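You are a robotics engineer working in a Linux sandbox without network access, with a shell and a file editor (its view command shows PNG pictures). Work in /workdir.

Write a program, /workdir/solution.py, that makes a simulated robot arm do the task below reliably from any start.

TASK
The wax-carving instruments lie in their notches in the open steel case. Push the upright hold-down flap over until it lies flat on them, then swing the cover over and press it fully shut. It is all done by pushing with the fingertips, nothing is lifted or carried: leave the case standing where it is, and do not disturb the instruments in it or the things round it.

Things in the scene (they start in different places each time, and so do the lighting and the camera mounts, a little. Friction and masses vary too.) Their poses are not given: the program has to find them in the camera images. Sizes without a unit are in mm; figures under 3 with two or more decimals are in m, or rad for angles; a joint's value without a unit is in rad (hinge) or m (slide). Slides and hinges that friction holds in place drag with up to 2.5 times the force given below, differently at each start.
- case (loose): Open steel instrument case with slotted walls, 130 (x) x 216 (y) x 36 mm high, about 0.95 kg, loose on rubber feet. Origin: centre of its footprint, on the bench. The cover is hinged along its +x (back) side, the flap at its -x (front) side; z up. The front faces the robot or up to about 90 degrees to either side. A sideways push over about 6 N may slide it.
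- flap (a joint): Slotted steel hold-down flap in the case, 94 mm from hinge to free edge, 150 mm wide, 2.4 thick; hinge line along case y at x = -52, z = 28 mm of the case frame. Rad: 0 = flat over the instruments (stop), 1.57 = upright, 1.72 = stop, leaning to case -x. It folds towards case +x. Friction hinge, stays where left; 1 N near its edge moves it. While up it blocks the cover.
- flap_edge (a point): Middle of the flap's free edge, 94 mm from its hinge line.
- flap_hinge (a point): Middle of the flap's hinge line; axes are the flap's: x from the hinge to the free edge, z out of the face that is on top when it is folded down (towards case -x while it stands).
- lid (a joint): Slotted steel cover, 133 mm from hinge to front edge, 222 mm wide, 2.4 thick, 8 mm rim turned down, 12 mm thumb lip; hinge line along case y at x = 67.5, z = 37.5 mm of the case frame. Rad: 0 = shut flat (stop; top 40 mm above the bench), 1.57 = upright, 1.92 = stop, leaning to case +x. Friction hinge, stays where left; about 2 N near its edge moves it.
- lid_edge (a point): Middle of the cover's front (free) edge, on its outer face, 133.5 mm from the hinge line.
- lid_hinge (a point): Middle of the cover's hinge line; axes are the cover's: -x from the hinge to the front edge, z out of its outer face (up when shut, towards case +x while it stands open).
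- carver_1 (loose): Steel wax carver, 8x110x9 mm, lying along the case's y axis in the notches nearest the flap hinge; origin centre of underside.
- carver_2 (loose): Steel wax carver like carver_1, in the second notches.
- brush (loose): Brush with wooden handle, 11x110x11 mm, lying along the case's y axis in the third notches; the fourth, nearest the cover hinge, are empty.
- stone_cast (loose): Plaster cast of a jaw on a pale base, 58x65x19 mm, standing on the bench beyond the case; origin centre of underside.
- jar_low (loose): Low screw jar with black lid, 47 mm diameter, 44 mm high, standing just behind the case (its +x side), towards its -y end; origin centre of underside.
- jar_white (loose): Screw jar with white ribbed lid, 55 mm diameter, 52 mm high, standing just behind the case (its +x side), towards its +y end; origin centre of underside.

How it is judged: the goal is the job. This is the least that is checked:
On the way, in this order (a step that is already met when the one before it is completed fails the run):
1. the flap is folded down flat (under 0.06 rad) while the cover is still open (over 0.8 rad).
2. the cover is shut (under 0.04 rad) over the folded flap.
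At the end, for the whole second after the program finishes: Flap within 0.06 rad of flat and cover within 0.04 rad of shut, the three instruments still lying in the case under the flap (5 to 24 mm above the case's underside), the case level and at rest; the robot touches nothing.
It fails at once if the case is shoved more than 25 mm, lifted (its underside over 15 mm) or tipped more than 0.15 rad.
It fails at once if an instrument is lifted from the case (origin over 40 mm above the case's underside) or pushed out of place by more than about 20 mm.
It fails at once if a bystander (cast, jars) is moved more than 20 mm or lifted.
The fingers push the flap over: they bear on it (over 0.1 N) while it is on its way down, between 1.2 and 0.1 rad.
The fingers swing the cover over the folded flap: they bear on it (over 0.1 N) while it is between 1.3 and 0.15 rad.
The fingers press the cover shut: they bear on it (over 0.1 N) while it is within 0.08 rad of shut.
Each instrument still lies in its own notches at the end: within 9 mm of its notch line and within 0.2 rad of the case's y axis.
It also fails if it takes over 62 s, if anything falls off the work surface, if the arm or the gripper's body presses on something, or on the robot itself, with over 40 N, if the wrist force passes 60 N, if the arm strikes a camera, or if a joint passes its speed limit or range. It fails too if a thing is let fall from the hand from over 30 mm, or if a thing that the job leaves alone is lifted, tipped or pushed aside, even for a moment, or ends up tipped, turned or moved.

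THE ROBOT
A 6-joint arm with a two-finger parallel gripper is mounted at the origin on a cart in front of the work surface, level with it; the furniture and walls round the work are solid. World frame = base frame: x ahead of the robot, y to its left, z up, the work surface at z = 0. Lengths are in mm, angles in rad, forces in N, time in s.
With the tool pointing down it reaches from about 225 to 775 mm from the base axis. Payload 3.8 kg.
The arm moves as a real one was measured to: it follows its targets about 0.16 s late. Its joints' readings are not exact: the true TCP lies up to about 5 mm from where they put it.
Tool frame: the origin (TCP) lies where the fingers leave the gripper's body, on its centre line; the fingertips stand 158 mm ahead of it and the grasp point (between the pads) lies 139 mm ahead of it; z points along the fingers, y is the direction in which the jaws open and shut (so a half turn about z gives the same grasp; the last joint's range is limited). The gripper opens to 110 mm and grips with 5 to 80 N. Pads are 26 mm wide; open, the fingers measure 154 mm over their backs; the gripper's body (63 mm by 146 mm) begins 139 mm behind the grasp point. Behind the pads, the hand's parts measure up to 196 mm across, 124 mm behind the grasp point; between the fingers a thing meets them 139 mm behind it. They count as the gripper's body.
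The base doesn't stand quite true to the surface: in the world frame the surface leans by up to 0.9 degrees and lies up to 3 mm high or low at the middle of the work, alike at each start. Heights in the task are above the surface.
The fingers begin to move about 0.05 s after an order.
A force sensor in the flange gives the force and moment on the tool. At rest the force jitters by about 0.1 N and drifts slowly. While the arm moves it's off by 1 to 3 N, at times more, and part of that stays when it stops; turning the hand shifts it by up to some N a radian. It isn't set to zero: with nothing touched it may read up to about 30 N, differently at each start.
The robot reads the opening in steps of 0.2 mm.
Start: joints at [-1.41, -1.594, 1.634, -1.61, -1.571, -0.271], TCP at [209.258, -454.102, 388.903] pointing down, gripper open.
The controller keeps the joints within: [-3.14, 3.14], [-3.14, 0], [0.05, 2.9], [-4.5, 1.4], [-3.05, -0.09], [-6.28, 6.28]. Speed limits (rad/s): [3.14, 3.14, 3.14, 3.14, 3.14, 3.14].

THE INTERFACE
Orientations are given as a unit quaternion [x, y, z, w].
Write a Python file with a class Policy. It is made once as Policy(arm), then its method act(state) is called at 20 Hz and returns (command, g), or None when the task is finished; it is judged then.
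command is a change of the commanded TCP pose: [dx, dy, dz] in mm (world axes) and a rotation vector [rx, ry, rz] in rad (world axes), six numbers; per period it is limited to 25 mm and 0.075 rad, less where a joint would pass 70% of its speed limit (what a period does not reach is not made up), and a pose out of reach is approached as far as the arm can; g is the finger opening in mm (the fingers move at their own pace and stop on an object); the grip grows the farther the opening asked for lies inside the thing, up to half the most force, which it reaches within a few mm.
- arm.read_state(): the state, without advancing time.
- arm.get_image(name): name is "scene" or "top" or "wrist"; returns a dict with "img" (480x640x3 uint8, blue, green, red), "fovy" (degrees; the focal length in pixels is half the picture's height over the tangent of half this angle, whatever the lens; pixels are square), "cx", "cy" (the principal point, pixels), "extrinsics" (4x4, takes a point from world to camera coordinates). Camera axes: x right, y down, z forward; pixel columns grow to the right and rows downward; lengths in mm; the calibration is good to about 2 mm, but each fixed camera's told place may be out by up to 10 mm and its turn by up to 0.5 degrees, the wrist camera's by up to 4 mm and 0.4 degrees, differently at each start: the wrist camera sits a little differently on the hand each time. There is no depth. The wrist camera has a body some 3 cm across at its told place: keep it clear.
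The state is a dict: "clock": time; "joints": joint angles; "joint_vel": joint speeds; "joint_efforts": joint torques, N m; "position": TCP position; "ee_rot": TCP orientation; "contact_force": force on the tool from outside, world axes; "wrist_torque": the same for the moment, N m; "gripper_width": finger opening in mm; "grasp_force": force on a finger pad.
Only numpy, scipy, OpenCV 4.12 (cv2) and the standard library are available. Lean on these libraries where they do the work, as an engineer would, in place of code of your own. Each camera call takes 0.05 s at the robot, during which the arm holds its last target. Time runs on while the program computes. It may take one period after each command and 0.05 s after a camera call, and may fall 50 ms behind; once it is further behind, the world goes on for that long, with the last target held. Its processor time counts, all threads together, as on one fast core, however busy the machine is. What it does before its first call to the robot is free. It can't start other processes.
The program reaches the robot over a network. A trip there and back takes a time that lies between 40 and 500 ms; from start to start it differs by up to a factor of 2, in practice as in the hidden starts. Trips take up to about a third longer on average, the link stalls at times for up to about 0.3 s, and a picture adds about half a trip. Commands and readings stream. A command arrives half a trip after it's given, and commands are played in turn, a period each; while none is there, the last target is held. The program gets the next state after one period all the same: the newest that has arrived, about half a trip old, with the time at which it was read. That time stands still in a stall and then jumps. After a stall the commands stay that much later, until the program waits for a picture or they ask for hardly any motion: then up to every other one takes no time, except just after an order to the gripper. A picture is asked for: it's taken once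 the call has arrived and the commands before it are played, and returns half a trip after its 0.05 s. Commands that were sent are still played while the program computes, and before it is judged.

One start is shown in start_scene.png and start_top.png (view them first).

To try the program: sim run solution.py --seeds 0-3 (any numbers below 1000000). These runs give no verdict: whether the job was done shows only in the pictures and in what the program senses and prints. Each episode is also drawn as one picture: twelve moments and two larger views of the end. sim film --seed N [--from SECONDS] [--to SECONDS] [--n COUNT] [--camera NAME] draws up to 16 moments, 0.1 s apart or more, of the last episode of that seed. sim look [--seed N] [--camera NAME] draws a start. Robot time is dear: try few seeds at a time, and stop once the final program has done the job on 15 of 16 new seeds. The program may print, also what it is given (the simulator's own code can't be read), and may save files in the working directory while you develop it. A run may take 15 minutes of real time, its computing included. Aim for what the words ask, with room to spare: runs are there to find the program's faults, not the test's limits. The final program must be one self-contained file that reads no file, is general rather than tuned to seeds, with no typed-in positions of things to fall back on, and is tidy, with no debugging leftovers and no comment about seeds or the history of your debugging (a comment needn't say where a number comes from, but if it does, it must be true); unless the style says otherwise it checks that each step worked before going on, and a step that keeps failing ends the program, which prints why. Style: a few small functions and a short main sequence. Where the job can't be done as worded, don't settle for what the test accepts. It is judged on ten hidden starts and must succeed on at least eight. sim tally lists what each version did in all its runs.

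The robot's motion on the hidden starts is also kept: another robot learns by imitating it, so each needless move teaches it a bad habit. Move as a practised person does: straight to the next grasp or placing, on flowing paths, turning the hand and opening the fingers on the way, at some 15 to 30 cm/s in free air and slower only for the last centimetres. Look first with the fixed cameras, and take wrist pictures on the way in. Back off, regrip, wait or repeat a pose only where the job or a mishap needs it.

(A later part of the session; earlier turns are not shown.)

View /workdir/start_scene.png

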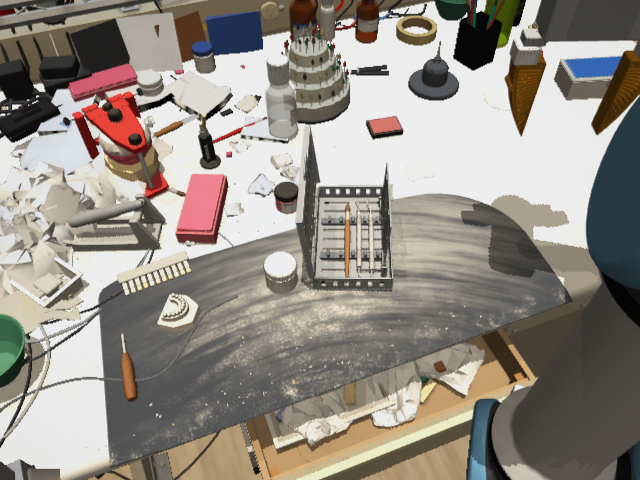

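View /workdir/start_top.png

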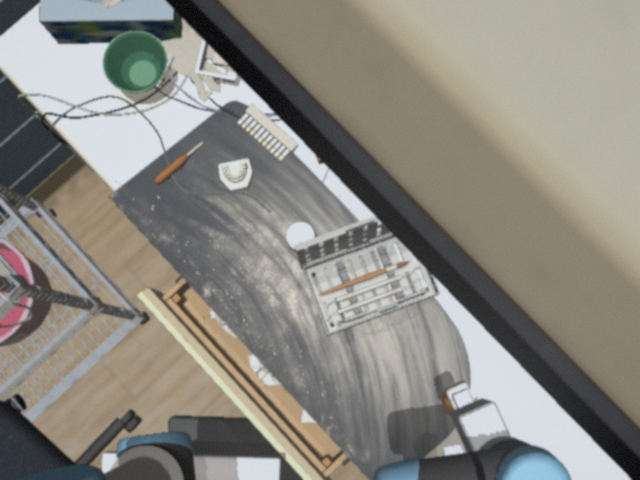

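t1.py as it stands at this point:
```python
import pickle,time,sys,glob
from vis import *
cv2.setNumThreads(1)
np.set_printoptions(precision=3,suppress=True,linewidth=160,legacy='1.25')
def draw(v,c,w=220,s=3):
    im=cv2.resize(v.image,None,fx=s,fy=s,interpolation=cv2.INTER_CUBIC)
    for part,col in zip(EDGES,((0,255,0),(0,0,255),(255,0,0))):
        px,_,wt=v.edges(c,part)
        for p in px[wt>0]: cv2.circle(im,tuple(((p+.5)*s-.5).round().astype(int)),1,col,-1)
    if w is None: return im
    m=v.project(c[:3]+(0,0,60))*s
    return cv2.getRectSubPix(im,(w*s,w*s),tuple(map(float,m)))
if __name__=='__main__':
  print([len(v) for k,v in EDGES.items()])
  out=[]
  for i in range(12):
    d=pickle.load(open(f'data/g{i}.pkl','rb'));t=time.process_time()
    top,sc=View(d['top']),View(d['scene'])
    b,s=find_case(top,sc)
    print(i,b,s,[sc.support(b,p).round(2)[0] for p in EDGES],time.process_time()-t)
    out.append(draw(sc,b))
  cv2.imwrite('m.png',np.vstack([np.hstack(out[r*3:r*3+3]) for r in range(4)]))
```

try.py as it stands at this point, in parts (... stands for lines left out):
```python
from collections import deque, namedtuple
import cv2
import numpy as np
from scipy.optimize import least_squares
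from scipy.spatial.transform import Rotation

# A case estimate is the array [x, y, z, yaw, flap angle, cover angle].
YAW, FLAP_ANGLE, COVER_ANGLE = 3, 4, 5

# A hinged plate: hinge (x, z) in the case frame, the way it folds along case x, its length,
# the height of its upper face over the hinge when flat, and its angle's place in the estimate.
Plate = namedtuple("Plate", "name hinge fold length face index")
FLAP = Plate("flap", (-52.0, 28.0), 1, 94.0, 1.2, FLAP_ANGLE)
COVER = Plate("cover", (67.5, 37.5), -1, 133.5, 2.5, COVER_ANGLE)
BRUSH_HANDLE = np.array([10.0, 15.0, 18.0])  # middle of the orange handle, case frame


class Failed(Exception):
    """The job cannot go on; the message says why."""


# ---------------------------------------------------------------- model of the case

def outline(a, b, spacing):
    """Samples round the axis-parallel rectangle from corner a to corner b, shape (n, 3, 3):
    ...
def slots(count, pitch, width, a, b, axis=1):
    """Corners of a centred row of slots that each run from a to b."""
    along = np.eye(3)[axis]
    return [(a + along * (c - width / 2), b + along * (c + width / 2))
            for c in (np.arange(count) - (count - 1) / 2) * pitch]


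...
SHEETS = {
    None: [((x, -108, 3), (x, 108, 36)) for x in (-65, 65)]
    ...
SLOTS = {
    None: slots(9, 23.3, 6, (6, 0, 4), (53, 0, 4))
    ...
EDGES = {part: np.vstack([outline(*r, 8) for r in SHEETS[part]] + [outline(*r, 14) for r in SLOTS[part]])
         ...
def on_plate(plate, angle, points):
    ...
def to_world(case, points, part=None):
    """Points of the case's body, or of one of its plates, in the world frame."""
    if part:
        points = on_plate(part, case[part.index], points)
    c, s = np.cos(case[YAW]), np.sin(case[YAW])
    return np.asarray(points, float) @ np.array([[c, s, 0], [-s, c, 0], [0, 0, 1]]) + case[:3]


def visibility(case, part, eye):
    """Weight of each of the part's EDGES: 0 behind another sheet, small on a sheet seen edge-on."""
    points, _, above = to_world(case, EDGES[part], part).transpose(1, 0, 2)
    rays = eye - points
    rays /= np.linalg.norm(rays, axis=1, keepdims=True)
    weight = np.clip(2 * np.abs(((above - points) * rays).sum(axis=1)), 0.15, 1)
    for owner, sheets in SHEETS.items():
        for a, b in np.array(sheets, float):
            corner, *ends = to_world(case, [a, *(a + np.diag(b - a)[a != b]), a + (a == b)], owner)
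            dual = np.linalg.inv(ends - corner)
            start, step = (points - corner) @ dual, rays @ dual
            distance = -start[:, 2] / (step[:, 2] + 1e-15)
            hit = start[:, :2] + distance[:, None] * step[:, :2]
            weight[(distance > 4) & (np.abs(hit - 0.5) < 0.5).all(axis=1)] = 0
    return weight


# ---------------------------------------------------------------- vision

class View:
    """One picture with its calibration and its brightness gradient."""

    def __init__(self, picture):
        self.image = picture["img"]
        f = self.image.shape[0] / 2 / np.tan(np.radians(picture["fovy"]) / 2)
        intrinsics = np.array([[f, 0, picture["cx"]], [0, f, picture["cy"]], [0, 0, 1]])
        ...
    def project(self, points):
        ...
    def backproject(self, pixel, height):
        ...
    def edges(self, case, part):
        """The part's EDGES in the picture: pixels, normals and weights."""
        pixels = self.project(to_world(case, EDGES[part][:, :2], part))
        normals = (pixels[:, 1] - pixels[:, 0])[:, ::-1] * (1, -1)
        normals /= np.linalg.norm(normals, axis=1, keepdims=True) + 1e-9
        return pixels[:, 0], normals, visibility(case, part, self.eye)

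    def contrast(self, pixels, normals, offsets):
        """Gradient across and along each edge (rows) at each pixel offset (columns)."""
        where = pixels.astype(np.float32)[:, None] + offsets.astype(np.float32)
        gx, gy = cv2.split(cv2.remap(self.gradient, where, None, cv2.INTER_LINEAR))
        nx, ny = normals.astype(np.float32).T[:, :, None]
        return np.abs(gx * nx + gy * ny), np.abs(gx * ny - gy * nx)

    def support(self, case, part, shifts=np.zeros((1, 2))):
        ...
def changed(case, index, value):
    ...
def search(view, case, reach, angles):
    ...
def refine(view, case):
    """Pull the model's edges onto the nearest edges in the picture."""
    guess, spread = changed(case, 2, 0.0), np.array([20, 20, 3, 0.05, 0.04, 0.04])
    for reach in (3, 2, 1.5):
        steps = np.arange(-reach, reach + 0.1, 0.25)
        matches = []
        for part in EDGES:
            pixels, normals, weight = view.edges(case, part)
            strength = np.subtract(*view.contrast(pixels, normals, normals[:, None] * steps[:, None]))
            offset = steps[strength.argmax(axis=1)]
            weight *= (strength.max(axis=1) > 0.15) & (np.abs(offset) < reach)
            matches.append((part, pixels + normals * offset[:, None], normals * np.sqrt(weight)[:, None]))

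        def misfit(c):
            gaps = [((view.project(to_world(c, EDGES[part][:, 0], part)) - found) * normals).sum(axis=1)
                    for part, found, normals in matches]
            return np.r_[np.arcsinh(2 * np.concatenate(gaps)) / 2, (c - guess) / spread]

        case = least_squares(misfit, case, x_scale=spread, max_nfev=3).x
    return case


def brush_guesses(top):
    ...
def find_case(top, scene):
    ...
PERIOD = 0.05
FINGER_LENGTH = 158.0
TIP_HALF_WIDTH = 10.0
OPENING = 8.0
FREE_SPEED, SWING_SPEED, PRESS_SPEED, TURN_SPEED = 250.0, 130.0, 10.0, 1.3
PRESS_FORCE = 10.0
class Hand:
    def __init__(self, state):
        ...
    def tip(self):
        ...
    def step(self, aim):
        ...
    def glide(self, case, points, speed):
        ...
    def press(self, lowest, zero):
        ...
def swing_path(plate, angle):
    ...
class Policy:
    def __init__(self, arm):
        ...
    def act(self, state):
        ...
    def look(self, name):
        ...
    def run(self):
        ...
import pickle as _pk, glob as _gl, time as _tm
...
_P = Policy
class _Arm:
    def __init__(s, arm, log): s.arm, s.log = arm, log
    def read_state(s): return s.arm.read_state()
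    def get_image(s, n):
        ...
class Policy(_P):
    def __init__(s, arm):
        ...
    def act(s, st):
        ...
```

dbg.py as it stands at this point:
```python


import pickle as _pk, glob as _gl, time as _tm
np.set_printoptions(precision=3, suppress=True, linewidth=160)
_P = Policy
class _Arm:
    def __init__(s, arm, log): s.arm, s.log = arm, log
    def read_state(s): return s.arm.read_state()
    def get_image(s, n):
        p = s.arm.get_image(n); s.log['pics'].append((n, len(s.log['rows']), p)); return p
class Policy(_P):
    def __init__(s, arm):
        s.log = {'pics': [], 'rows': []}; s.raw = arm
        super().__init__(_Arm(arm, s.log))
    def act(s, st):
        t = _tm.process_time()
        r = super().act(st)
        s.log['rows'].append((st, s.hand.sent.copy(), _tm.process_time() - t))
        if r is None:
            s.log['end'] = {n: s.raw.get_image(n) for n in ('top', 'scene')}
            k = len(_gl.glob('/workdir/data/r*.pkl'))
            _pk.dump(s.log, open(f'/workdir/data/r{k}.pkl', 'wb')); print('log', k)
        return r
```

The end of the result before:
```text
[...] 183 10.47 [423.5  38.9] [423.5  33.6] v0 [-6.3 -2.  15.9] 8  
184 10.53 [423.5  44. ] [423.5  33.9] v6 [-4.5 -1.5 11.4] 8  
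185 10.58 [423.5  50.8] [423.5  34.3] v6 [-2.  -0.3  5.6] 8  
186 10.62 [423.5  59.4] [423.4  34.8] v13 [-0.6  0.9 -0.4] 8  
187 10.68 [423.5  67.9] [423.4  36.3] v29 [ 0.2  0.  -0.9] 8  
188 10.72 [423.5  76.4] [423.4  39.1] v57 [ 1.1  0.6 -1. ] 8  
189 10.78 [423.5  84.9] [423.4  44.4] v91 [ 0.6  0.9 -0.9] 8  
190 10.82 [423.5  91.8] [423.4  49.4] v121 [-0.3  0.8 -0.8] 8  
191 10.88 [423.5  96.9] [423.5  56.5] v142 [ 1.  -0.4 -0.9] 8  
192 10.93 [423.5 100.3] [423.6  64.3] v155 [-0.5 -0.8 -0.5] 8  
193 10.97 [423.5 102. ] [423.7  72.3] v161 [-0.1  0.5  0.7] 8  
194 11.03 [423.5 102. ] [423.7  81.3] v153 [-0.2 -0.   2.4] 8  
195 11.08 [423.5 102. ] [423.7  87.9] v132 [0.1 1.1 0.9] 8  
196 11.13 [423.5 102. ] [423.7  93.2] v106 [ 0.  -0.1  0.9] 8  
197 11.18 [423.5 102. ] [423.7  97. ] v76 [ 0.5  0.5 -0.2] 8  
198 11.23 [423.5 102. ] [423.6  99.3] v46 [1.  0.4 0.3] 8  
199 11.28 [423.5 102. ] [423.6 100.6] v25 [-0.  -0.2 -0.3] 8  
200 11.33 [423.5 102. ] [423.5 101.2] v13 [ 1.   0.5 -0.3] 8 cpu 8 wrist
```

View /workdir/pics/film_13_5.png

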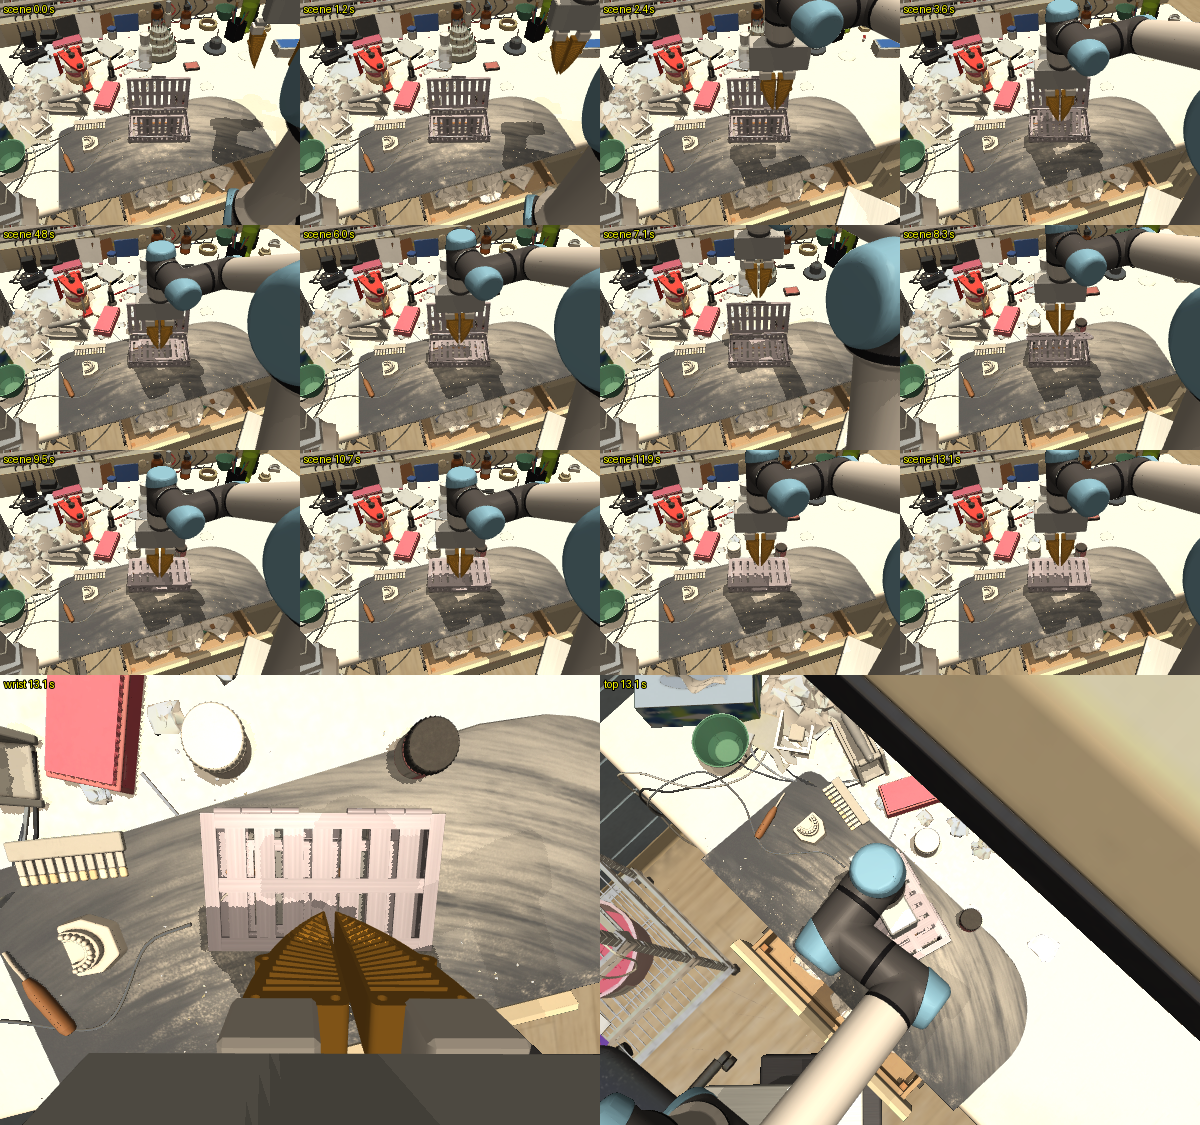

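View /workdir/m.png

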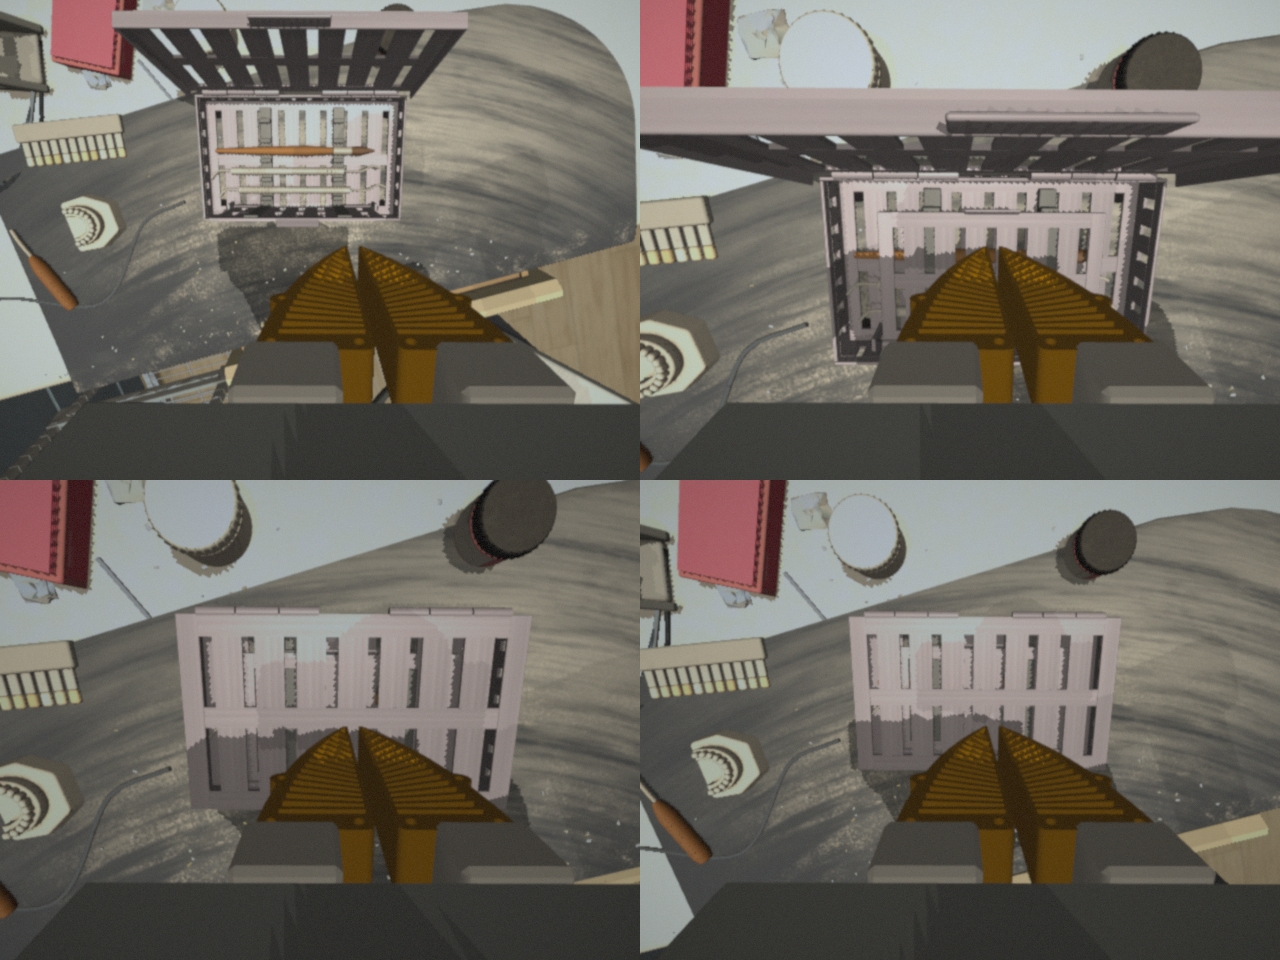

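```bash
cd /workdir; cat > t2.py <<'E'
from t1 import *
L=pickle.load(open(f'data/r0.pkl','rb'))
P=[p for n,_,p in L['pics'] if n=='wrist']
c=np.array([497.189,-238.392,-8.011,-1.073,1.52,1.73])
out=[draw(View(P[0]),c,None,2)]
A=np.r_[0:0.3:0.05,0.3:1.9:0.1]
for p,pl in zip(P[1:],(FLAP,COVER,COVER)):
    v=View(p);t=time.process_time()
    o=COVER if pl is FLAP else FLAP
    c,s=search(v,c,6,{pl:A,o:[c[o.index]]});t1=time.process_time()-t;print(c,s,t1)
    print(np.array([v.support(changed(c,pl.index,a),pl)[0] for a in A]))
    c=refine(v,c);print(c,[v.support(c,q)[0] for q in EDGES],time.process_time()-t)
    print(np.array([v.support(changed(c,pl.index,a),pl)[0] for a in A]))
    out.append(draw(v,c,None,2))
cv2.imwrite('m.png',np.vstack([np.hstack([o[:760,150:1100] for o in out[a:a+2]]) for a in (0,2)]))
E
OMP_NUM_THREADS=1 python3 t2.py
```

View /workdir/m.png

```text
[ 495.641 -235.688   -8.011   -1.073    0.       1.73 ] 0.2982851366331942 0.03320363999999998
[ 0.218  0.182  0.107  0.031  0.033  0.042  0.012 -0.005 -0.006 -0.031 -0.03   0.009  0.026  0.019  0.009  0.014  0.017 -0.002  0.056  0.012  0.043  0.051]
[ 496.418 -235.898   -7.734   -1.078    0.009    1.726] [0.14303685447524295, 0.19482855259202428, 0.0493661846574334] 0.07908956899999997
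[ 0.199  0.213  0.111  0.048  0.034  0.035  0.017  0.008 -0.013 -0.039 -0.008  0.018  0.03   0.019  0.009  0.01   0.021  0.024  0.045 -0.007  0.061  0.063]
[ 495.905 -235.002   -7.734   -1.078    0.009    0.   ] 0.33470866509175956 0.03742921600000004
[0.398 0.377 0.236 0.179 0.169 0.168 0.119 0.094 0.066 0.026 0.039 0.03  0.043 0.056 0.072 0.05  0.04  0.019 0.025 0.021 0.017 0.025]
[ 495.934 -234.73    -7.242   -1.075    0.009    0.004] [0.028108217280951468, 0.0, 0.4286650133109865] 0.08457639400000005
[0.421 0.361 0.228 0.173 0.177 0.167 0.135 0.1   0.08  0.035 0.052 0.043 0.037 0.065 0.06  0.037 0.033 0.018 0.024 0.022 0.017 0.024]
[ 495.934 -234.73    -7.242   -1.075    0.009    0.   ] 0.23113801770862274 0.038168684000000064
[0.427 0.381 0.291 0.238 0.23  0.221 0.206 0.195 0.157 0.112 0.066 0.078 0.034 0.028 0.033 0.039 0.006 0.024 0.023 0.019 0.022 0.013]
[ 495.985 -234.4     -6.353   -1.077    0.009   -0.001] [0.017390555397568265, 0.0, 0.4125191176122208] 0.08090218199999999
[0.411 0.346 0.274 0.212 0.219 0.198 0.202 0.203 0.159 0.108 0.088 0.097 0.049 0.041 0.05  0.049 0.018 0.027 0.025 0.019 0.024 0.021]
```

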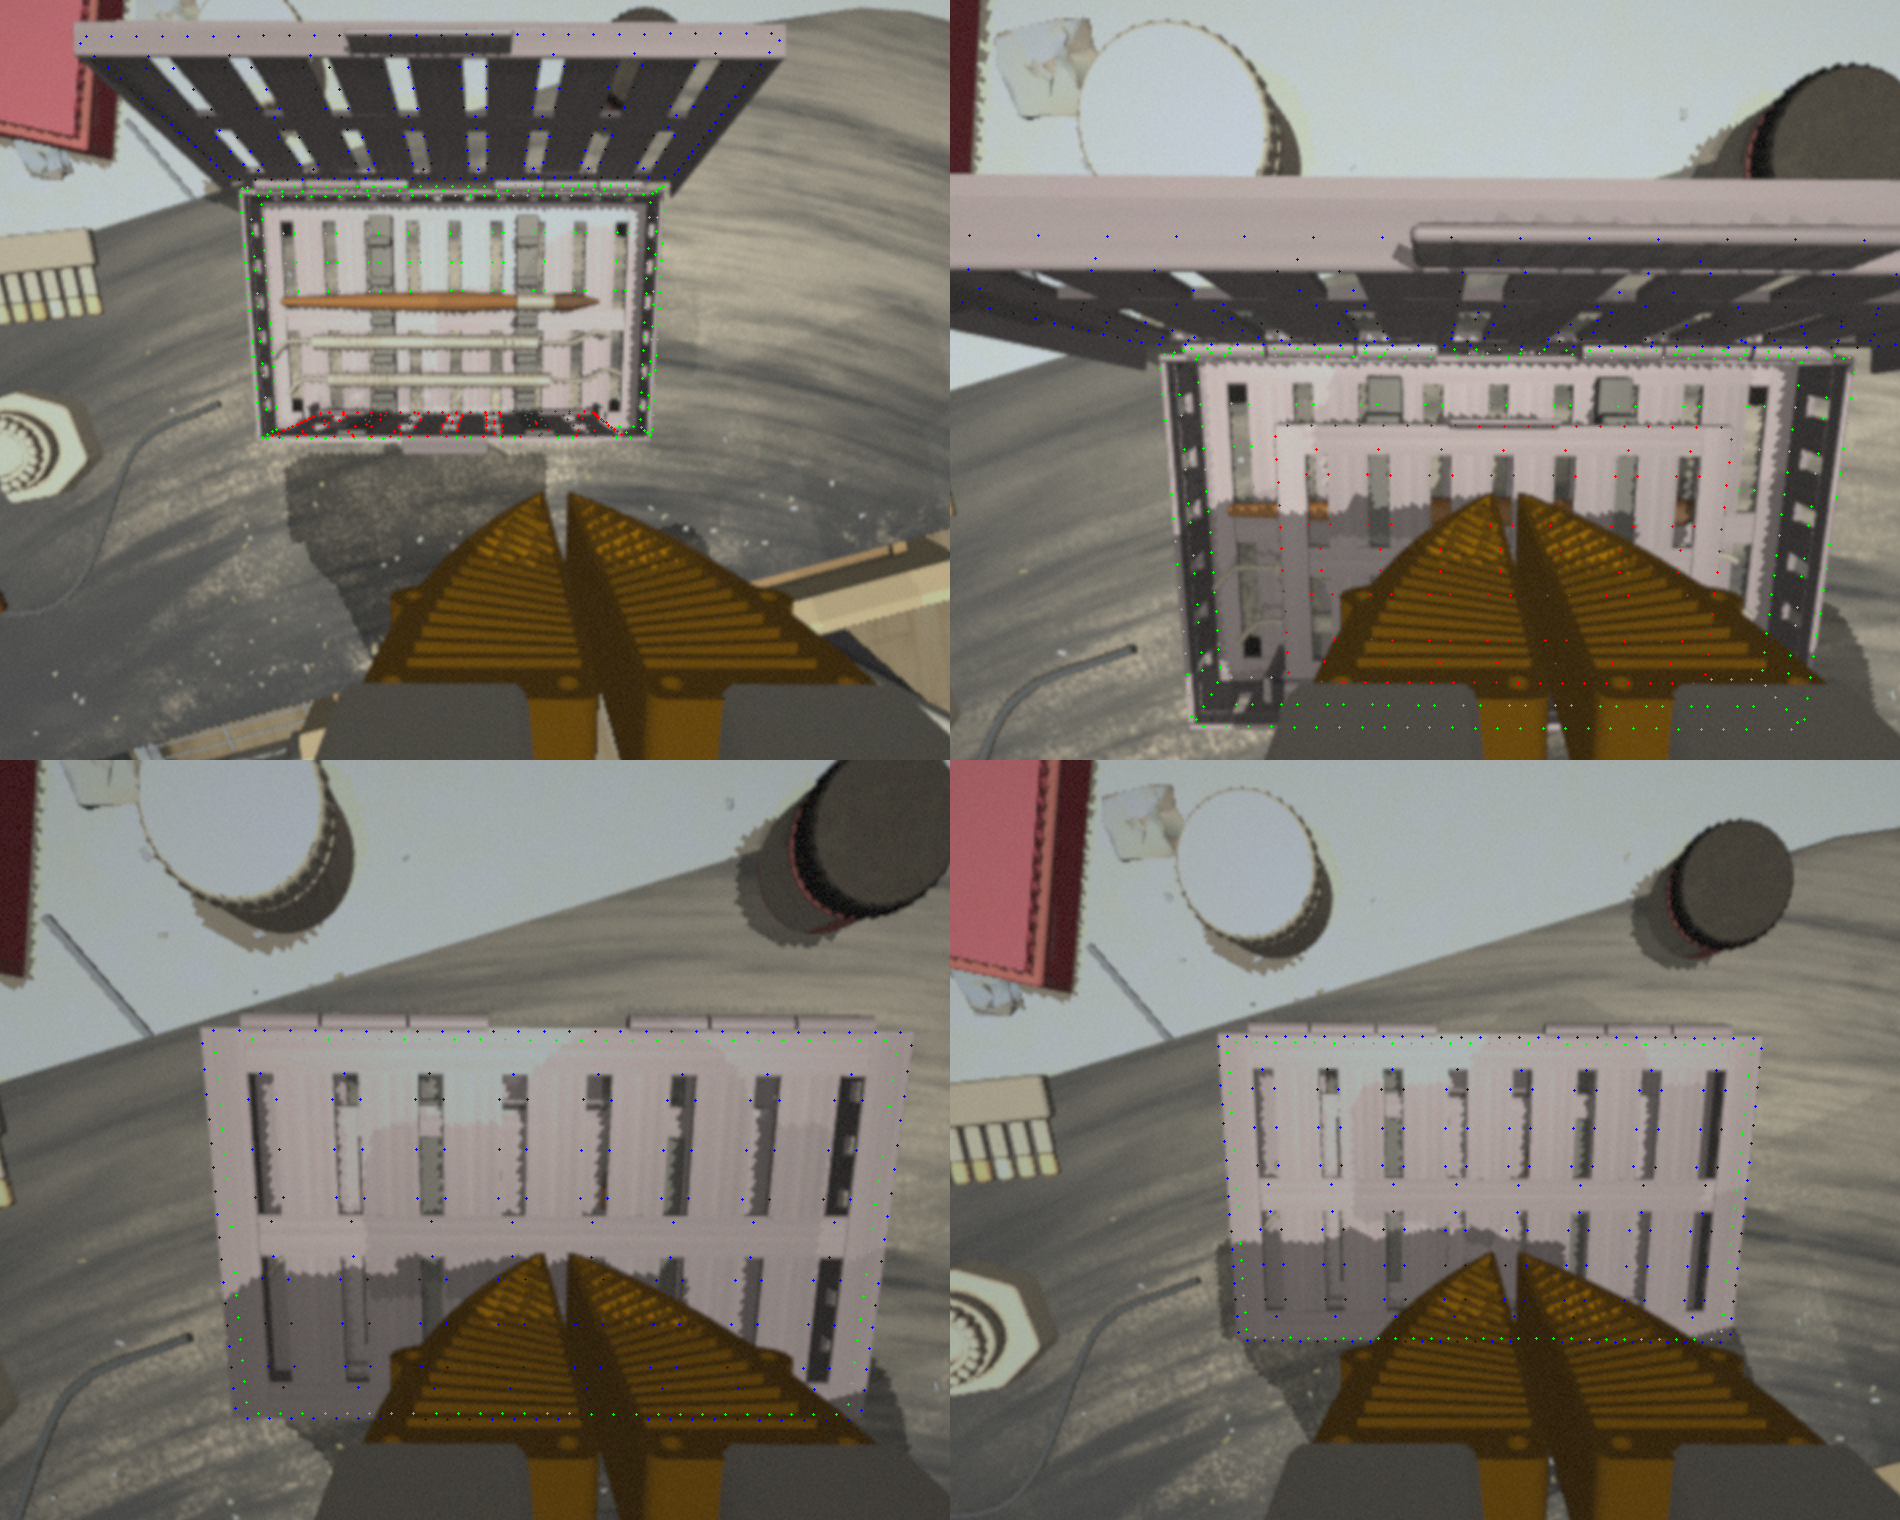

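```bash
cd /workdir; cat > solution.py <<'E'
"""Fold the hold-down flap of the instrument case flat, then swing the cover over and press it shut.

The case is found by fitting an edge model to the fixed cameras' pictures, and fitted again to a
wrist picture on the way in. The hand points straight down throughout, its nearly closed jaws in
line with the hinges. Each plate is pushed over on an arc and pressed until its stop is felt.
"""
from collections import deque, namedtuple

import cv2
import numpy as np
from scipy.optimize import least_squares
from scipy.spatial.transform import Rotation

# Lengths in mm, angles in rad, forces in N, time in s.
PERIOD = 0.05
FREE_SPEED, NEAR_SPEED, SWING_SPEED, PRESS_SPEED, TURN_SPEED = 250, 180, 130, 7, 1.3
PRESS_FORCE, JAM_FORCE = 9, 18
FINGER_LENGTH, TIP_HALF_WIDTH = 158, 10
OPENING = 8                 # keeps the tips too far apart for both to enter a slot
LOOK_POINT = (-95, 0, 175)  # fingertips in the case frame, above and in front of the flap
CLEAR_HEIGHT = 205          # fingertips pass over the upright cover's lip
FLAT = 0.08                 # a plate that is seen at a larger angle is not down
ATTEMPTS = 3

# An estimate of the case is the array [x, y, z, yaw, flap angle, cover angle].
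Z, YAW = 2, 3

# A plate has its hinge at (x, z) of the case frame, folds towards +x or -x, has its upper face
# `face` above the hinge when flat, and has its angle at `index` of the estimate.
Plate = namedtuple("Plate", "name hinge fold length face index")
FLAP = Plate("flap", (-52, 28), 1, 94, 1.2, 4)
COVER = Plate("cover", (67.5, 37.5), -1, 133.5, 2.5, 5)
BRUSH_HANDLE = (10, 15, 18)  # middle of the brush's orange handle in the case frame
ANY_ANGLE = np.r_[0:0.3:0.05, 0.3:1.95:0.1]


class Failed(Exception):
    """The job cannot go on; the message says why."""


def changed(array, index, value):
    """A copy of the array with one entry replaced."""
    array = array.copy()
    array[index] = value
    return array


# ---------------------------------------------------------------- model of the case

def outline(a, b, spacing):
    """Samples round the axis-parallel rectangle with corners a and b, shape (n, 3, 3):
    a point on a side, a point 1 mm along that side, and a point 1 mm out of the plane."""
    a, b = np.array(a, float), np.array(b, float)
    u, v = np.diag(b - a)[a != b]
    samples = []
    for start, side in ((a, u), (a + v, u), (a, v), (a + u, v)):
        length = np.linalg.norm(side)
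        points = np.linspace(start, start + side, 2 * round(length / spacing) + 1)[1::2]
        samples.append(np.stack([points, points + side / length, points + (a == b)], axis=1))
    return np.vstack(samples)


def slots(count, pitch, width, a, b, axis=1):
    """Corners of a centred row of slots that each run from a to b."""
    along = np.eye(3)[axis]
    return [(a + along * (c - width / 2), b + along * (c + width / 2))
            for c in (np.arange(count) - (count - 1) / 2) * pitch]


# Rectangles of the body (None) in the case frame, and of each plate in its own frame.
SHEETS = {
    None: [((x, -108, 3), (x, 108, 36)) for x in (-65, 65)]
    + [((-65, y, 3), (65, y, 36)) for y in (-108, 108)],
    FLAP: [((0, -75, 0), (94, 75, 0))],
    COVER: [((0, -111, 1), (133, 111, 1))],
}
SLOTS = {
    None: slots(9, 23.3, 6, (6, 0, 4), (53, 0, 4))
    + [s for x in (-65, 65) for s in slots(12, 17, 6, (x, 0, 14), (x, 0, 30))]
    + [s for y in (-108, 108) for s in slots(6, 19, 7, (0, y, 14), (0, y, 30), axis=0)],
    FLAP: [s for a, b in ((8, 43), (51, 86)) for s in slots(7, 20.6, 7.5, (a, 0, 0), (b, 0, 0))],
    COVER: [s for a, b in ((13, 61), (73, 121)) for s in slots(8, 26.7, 9, (a, 0, 1), (b, 0, 1))],
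}
EDGES = {part: np.vstack([outline(*r, 8) for r in SHEETS[part]]
                         + [outline(*r, 14) for r in SLOTS[part]]) for part in SHEETS}


def on_plate(plate, angle, points):
    """Plate coordinates (out from the hinge, along it, out of the upper face) in the case frame."""
    c, s = np.cos(angle), np.sin(angle)
    axes = np.array([[plate.fold * c, 0, s], [0, 1, 0], [-plate.fold * s, 0, c]])
    return np.asarray(points, float) @ axes + (plate.hinge[0], 0, plate.hinge[1])


def to_world(case, points, part=None):
    """Points of the case's body, or of one of its plates, in the world frame."""
    if part:
        points = on_plate(part, case[part.index], points)
    c, s = np.cos(case[YAW]), np.sin(case[YAW])
    return np.asarray(points, float) @ np.array([[c, s, 0], [-s, c, 0], [0, 0, 1]]) + case[:3]


def visibility(case, part, eye):
    """Weight of each of the part's EDGES: 0 behind another sheet, small on a sheet seen edge-on."""
    points, _, above = to_world(case, EDGES[part], part).transpose(1, 0, 2)
    rays = eye - points
    rays /= np.linalg.norm(rays, axis=1, keepdims=True)
    weight = np.clip(2 * np.abs(((above - points) * rays).sum(axis=1)), 0.15, 1)
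    for owner, sheets in SHEETS.items():
        for a, b in np.array(sheets, float):
            corner, *ends = to_world(case, [a, *(a + np.diag(b - a)[a != b]), a + (a == b)], owner)
            dual = np.linalg.inv(ends - corner)
            start, step = (points - corner) @ dual, rays @ dual
            distance = -start[:, 2] / (step[:, 2] + 1e-15)
            hit = start[:, :2] + distance[:, None] * step[:, :2]
            weight[(distance > 4) & (np.abs(hit - 0.5) < 0.5).all(axis=1)] = 0
    return weight


# ---------------------------------------------------------------- vision

class View:
    """One picture with its calibration and its brightness gradient."""

    def __init__(self, picture):
        self.image = picture["img"]
        f = self.image.shape[0] / 2 / np.tan(np.radians(picture["fovy"]) / 2)
        intrinsics = np.array([[f, 0, picture["cx"]], [0, f, picture["cy"]], [0, 0, 1]])
        self.matrix = intrinsics @ picture["extrinsics"][:3]
        self.eye = np.linalg.inv(picture["extrinsics"])[:3, 3]
        grey = cv2.cvtColor(self.image, cv2.COLOR_BGR2GRAY).astype(np.float32)
        grey = cv2.GaussianBlur(cv2.log(grey + 20), (0, 0), 0.8)
        self.gradient = cv2.merge([cv2.Sobel(grey, -1, 1, 0), cv2.Sobel(grey, -1, 0, 1)])

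    def project(self, points):
        q = points @ self.matrix[:, :3].T + self.matrix[:, 3]
        return q[..., :2] / q[..., 2:]

    def backproject(self, pixel, height):
        ray = np.linalg.solve(self.matrix[:, :3], (*pixel, 1))
        return self.eye + ray * (height - self.eye[2]) / ray[2]

    def edges(self, case, part):
        """The part's EDGES in the picture: pixels, normals and weights."""
        pixels = self.project(to_world(case, EDGES[part][:, :2], part))
        normals = (pixels[:, 1] - pixels[:, 0])[:, ::-1] * (1, -1)
        normals /= np.linalg.norm(normals, axis=1, keepdims=True) + 1e-9
        return pixels[:, 0], normals, visibility(case, part, self.eye)

    def contrast(self, pixels, normals, offsets):
        """Gradient across and along each edge (rows) at each pixel offset (columns)."""
        where = pixels.astype(np.float32)[:, None] + offsets.astype(np.float32)
        gx, gy = cv2.split(cv2.remap(self.gradient, where, None, cv2.INTER_LINEAR))
        nx, ny = normals.astype(np.float32).T[:, :, None]
        return np.abs(gx * nx + gy * ny), np.abs(gx * ny - gy * nx)

    def support(self, case, part, shifts):
        """How well the part matches the picture at each pixel shift: 0 by chance, 1 at most."""
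        pixels, normals, weight = self.edges(case, part)
        across, along = self.contrast(pixels, normals, shifts)
        return weight @ ((across - along) / (across + along + 0.3)) / len(weight)


def search(view, case, reach, angles):
    """The best case and its score among pixel shifts up to `reach` and the plates' `angles`
    (a plate that is not listed keeps its angle)."""
    steps = np.arange(-reach, reach + 1, 1.5)
    shifts = np.dstack(np.meshgrid(steps, steps)).reshape(-1, 2)
    angles = {plate: angles.get(plate, [case[plate.index]]) for plate in (FLAP, COVER)}
    scores = {plate: np.array([view.support(changed(case, plate.index, a), plate, shifts)
                               for a in angles[plate]]) for plate in angles}
    total = view.support(case, None, shifts) + sum(s.max(axis=0) for s in scores.values()) / 2
    best = total.argmax()
    middle = case[:3] + (0, 0, 40)
    moved = view.backproject(view.project(middle) + shifts[best], middle[2])
    found = [angles[plate][scores[plate][:, best].argmax()] for plate in angles]
    return np.r_[moved[:2], case[Z], case[YAW], found], total[best]


def refine(view, case):
    """Pull the model's edges onto the nearest edges in the picture."""
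    guess, spread = changed(case, Z, 0), np.array([20, 20, 3, 0.05, 0.04, 0.04])

    def misfit(c):
        gaps = [((view.project(to_world(c, EDGES[part][:, 0], part)) - found) * normals).sum(axis=1)
                for part, (found, normals) in matches.items()]
        return np.r_[np.arcsinh(2 * np.concatenate(gaps)) / 2, (c - guess) / spread]

    matches = {}
    for reach in (3, 2, 1.5):
        steps = np.arange(-reach, reach + 0.1, 0.25)[:, None]
        for part in EDGES:
            pixels, normals, weight = view.edges(case, part)
            strength = np.subtract(*view.contrast(pixels, normals, normals[:, None] * steps))
            offset = steps[strength.argmax(axis=1)]
            weight *= (strength.max(axis=1) > 0.15) & (np.abs(offset[:, 0]) < reach)
            matches[part] = pixels + normals * offset, normals * np.sqrt(weight)[:, None]
        case = least_squares(misfit, case, x_scale=spread, max_nfev=3).x
    return case


def brush_guesses(top):
    """Case poses suggested by each slender orange thing in the top picture."""
    orange = cv2.inRange(cv2.cvtColor(top.image, cv2.COLOR_BGR2HSV), (3, 85, 50), (20, 255, 255))
    orange = cv2.morphologyEx(orange, cv2.MORPH_CLOSE, np.ones((3, 3), np.uint8))
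    for contour in cv2.findContours(orange, cv2.RETR_EXTERNAL, cv2.CHAIN_APPROX_NONE)[0]:
        if not 40 < len(contour) < 300:
            continue
        points = np.array([top.backproject(p, BRUSH_HANDLE[2])[:2] for p in contour[:, 0]])
        centre = points.mean(axis=0)
        axes = np.linalg.svd(points - centre, full_matrices=False)[2]
        length, width = np.ptp(points @ axes.T, axis=0)
        if not (70 < length < 200 and width < 17):
            continue
        for back in (axes[1], -axes[1]):
            if back @ centre > -0.5 * np.linalg.norm(centre):  # the front never faces away
                case = np.array([0, 0, 0, np.arctan2(back[1], back[0]), 1.55, 1.7])
                yield changed(case, [0, 1], centre - to_world(case, BRUSH_HANDLE)[:2])


def find_case(top, scene):
    """The open case, from the two fixed cameras."""
    rough = [search(top, guess, 18, {COVER: (1.6, 1.7, 1.8)}) for guess in brush_guesses(top)]
    rough.sort(key=lambda found: -found[1])
    standing = {FLAP: np.arange(1.34, 1.73, 0.06), COVER: np.arange(1.52, 1.93, 0.04)}
    fits = [search(scene, case, 24, standing) for case, score in rough[:2]
            if score > rough[0][1] / 2]
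    case, score = max(fits, key=lambda found: found[1], default=(None, 0))
    if score < 0.15:
        raise Failed("the fixed cameras do not show the open case")
    return refine(scene, case)


# ---------------------------------------------------------------- motion

class Hand:
    """Streams commands for the pose [fingertip x, y, z, yaw] through a short moving average,
    which rounds the corners of a path. The yaw is the direction to the camera's side."""

    def __init__(self, state):
        self.state = state
        camera_side = Rotation.from_quat(state["ee_rot"]).apply((-1, 0, 0))
        self.sent = np.r_[self.tip(), np.arctan2(camera_side[1], camera_side[0])]
        self.aims = deque([self.sent] * 5, maxlen=5)

    def tip(self):
        return self.state["position"] - (0, 0, FINGER_LENGTH)

    def step(self, aim):
        self.aims.append(aim)
        pose = np.mean(self.aims, axis=0)
        change, self.sent = pose - self.sent, pose
        yield np.r_[change[:3], 0, 0, change[YAW]], OPENING

    def glide(self, case, points, speed, free_force=None):
        """Pass through points of the case frame, turning the camera to the cover's side.
        Given the force felt in free air, give up on a jam. Returns whether it got through."""
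        start = self.aims[-1]
        yaw = np.unwrap([start[YAW], case[YAW]])[1]
        path = np.vstack([start, np.c_[to_world(case, points), np.full(len(points), yaw)]])
        legs = np.diff(path, axis=0)
        spans = np.maximum(np.linalg.norm(legs[:, :3], axis=1) / speed, abs(legs[:, YAW]) / TURN_SPEED)
        times = np.r_[0, spans.cumsum()]
        for t in np.linspace(0, times[-1], max(round(times[-1] / PERIOD), 1) + 1)[1:]:
            if free_force is not None and np.linalg.norm(self.force(free_force)) > JAM_FORCE:
                return False
            yield from self.step(np.array([np.interp(t, times, column) for column in path.T]))
        return True

    def force(self, free_force):
        return self.state["contact_force"] - free_force

    def press(self, expected, free_force):
        """Creep down until something pushes back firmly, then ease off. Returns the height
        of the fingertips at that moment, or None if nothing is met near the expected height."""
        while self.force(free_force)[Z] < PRESS_FORCE:
            if self.tip()[Z] < expected - 10:
                return None
            aim = self.aims[-1]
            # Near the stop, never run far ahead of the readings: the link may have stalled.
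            room = aim[Z] - min(self.tip()[Z] - 2.5, expected + 2)
            yield from self.step(aim - (0, 0, np.clip(room, 0, PRESS_SPEED * PERIOD), 0))
        height = self.tip()[Z]
        self.aims.extend([changed(self.sent, Z, height + 3)] * self.aims.maxlen)
        yield from self.step(self.aims[-1])
        return height

    def rise(self, height):
        """Go straight up to a height and come to rest there."""
        start = self.aims[-1]
        for z in np.arange(start[Z], height, NEAR_SPEED * PERIOD)[1:]:
            yield from self.step(changed(start, Z, z))
        for _ in range(self.aims.maxlen):
            yield from self.step(self.aims[-1])


def swing_path(plate, angle):
    """Fingertip path in the case frame, from behind the standing plate to just short of flat.
    It spirals in towards the hinge, so that the fingers' friction holds the case down."""
    first = min(angle, np.pi / 2)
    radius = plate.length * np.cos(angle - first) - 16
    entry = on_plate(plate, first, (radius, 0, plate.face + 22 + plate.length * np.sin(angle - first)))
    last = 5 / (radius - 14)
    arc = [on_plate(plate, first + (last - first) * u, (radius - 14 * u ** 0.7, 0, plate.face))
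           for u in np.linspace(0, 1, 16)]
    return np.vstack([entry, arc]) - (plate.fold * TIP_HALF_WIDTH, 0, 0)


# ---------------------------------------------------------------- the job

class Policy:
    def __init__(self, arm):
        self.arm = arm
        self.hand = None
        self.case = None
        self.job = self.run()

    def act(self, state):
        self.hand = self.hand or Hand(state)
        self.hand.state = state
        try:
            return next(self.job, None)
        except Failed as reason:
            print("Stopped:", reason)
            return None

    def run(self):
        self.case = find_case(self.view("top"), self.view("scene"))
        yield from self.hand.glide(self.case, [LOOK_POINT], FREE_SPEED)
        self.look(24, {COVER: self.case[COVER.index] + np.array([-0.04, 0, 0.04])})
        felt = yield from self.fold(FLAP, self.case[Z], tolerance=10)
        yield from self.fold(COVER, felt, tolerance=3)
        yield from self.hand.rise(self.hand.tip()[Z] + 70)
        print("The flap lies flat and the cover is shut.")

    def view(self, camera):
        return View(self.arm.get_image(camera))

    def look(self, reach, angles):
        """Update the estimate of the case from a wrist picture."""
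        view = self.view("wrist")
        case, score = search(view, self.case, reach, angles)
        if score < 0.08:
            raise Failed("the wrist camera does not show the case where it should be")
        self.case = refine(view, case)

    def push(self, plate, level):
        """Swing a plate over and press it down, the case's underside being at `level`.
        Returns the level that the plate's stop suggests, or None if no stop was felt."""
        hand, case = self.hand, changed(self.case, Z, level)
        entry, *arc = swing_path(plate, case[plate.index])
        if plate is COVER:
            x = (hand.aims[-1][:2] - case[:2]) @ (np.cos(case[YAW]), np.sin(case[YAW]))
            over = [(x + 10, 0, CLEAR_HEIGHT - 35), (x + 35, 0, CLEAR_HEIGHT), (entry[0], 0, CLEAR_HEIGHT)]
            yield from hand.glide(case, over, FREE_SPEED)
        yield from hand.glide(case, [entry], NEAR_SPEED)
        free_force = hand.state["contact_force"]
        if not (yield from hand.glide(case, arc, SWING_SPEED, free_force)):
            return None
        flat_top = plate.hinge[1] + plate.face
        height = yield from hand.press(level + flat_top, free_force)
        return None if height is None else height - flat_top

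    def fold(self, plate, level, tolerance):
        """Push a plate down until its stop is felt at the right height and it is seen to lie flat.
        Returns the level of the case's underside as felt."""
        for attempt in range(ATTEMPTS):
            if attempt:
                yield from self.hand.glide(self.case, [(*LOOK_POINT[:2], CLEAR_HEIGHT), LOOK_POINT], FREE_SPEED)
                self.look(24, {plate: ANY_ANGLE})
            felt = yield from self.push(plate, level)
            if felt is None or abs(felt - level) > tolerance:
                trouble = "its stop was not felt where it should be"
            else:
                self.look(9, {plate: ANY_ANGLE})
                if self.case[plate.index] < FLAT:
                    return felt
                trouble = f"it still stands at {self.case[plate.index]:.2f} rad"
            print(f"The {plate.name} is not down: {trouble}.")
            yield from self.hand.rise(level + CLEAR_HEIGHT)
        raise Failed(f"the {plate.name} did not go down in {ATTEMPTS} attempts")
E
cat > dbg.py <<'E'


import pickle as _pk, glob as _gl, time as _tm
np.set_printoptions(precision=3, suppress=True, linewidth=160)
_P = Policy
_s = search
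_last = []
def search(*a):
    r = _s(*a); _last[:] = [round(float(r[1]), 2)]; return r
class _Arm:
    def __init__(s, arm, log): s.arm, s.log = arm, log
    def get_image(s, n):
        p = s.arm.get_image(n); s.log['pics'].append((n, len(s.log['rows']), p)); return p
class Policy(_P):
    def __init__(s, arm):
        s.log = {'pics': [], 'rows': [], 'cases': []}; s.raw = arm
        super().__init__(_Arm(arm, s.log))
    def look(s, *a):
        if not s.log['cases']: print('fixed', s.case, _last); s.log['cases'].append(s.case)
        super().look(*a); print('wrist', s.case, _last); s.log['cases'].append(s.case)
    def push(s, plate, level):
        r = yield from super().push(plate, level)
        print(plate.name, 'level %.1f' % level, 'felt', r and round(r, 1), 't %.1f' % s.hand.state['clock']); return r
    def act(s, st):
        t = _tm.process_time()
        r = super().act(st)
        s.log['rows'].append((st, s.hand.sent.copy(), _tm.process_time() - t))
        if r is None:
            s.log['end'] = {n: s.raw.get_image(n) for n in ('top', 'scene', 'wrist')}
            k = len(_gl.glob('/workdir/data/r*.pkl'))
            _pk.dump(s.log, open(f'/workdir/data/r{k}.pkl', 'wb')); print('log', k)
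        return r
E
cat solution.py dbg.py > try.py; sim run try.py --seeds 2; sim run try.py --seeds 10
mkdir -p looks; for s in $(seq 100 159); do for c in top scene; do f=$(sim look --seed $s --camera $c | awk '{print $2}'); mv $f looks/${c}_$s.png; done; done
```

```text
seed 2: ran (11.78 s, 0.38 s of it while the program computed)
  peaks (forces smoothed over 0.04 s; joint_speed as a share of its limit): {'wrist_N': 17.21, 'joint_speed': 0.27}
  printed:
    fixed [ 462.948 -284.305   -9.884   -1.634    1.596    1.733] [0.2]
    wrist [ 463.67  -292.001   -8.861   -1.635    1.601    1.769] [0.3]
    flap level -8.9 felt -6.7 t 4.7
    wrist [ 462.567 -292.737   -8.677   -1.636    0.043    1.766] [0.35]
    cover level -6.7 felt -6.8 t 9.2
    wrist [ 462.742 -290.568   -6.005   -1.639    0.043    0.014] [0.31]
    The flap lies flat and the cover is shut.
    log 1
seed 2 drawn, picture: /workdir/pics/film_14_2.png
1 run
seed 10: ran (12.3 s, 0.27 s of it while the program computed)
  peaks (forces smoothed over 0.04 s; joint_speed as a share of its limit): {'wrist_N': 18.87, 'joint_speed': 0.23}
  printed:
    fixed [ 508.027 -303.089   -4.336   -1.47     1.596    1.764] [0.61]
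    wrist [ 509.771 -303.749   -6.634   -1.467    1.58     1.787] [0.28]
    flap level -6.6 felt -7.3 t 5.1
    wrist [ 508.03  -304.339   -7.434   -1.465   -0.012    1.791] [0.26]
    cover level -7.3 felt -7.0 t 9.9
    wrist [ 508.087 -303.915   -7.686   -1.471   -0.012    0.007] [0.27]
    The flap lies flat and the cover is shut.
    log 2
seed 10 drawn, picture: /workdir/pics/film_15_10.png
1 run
```

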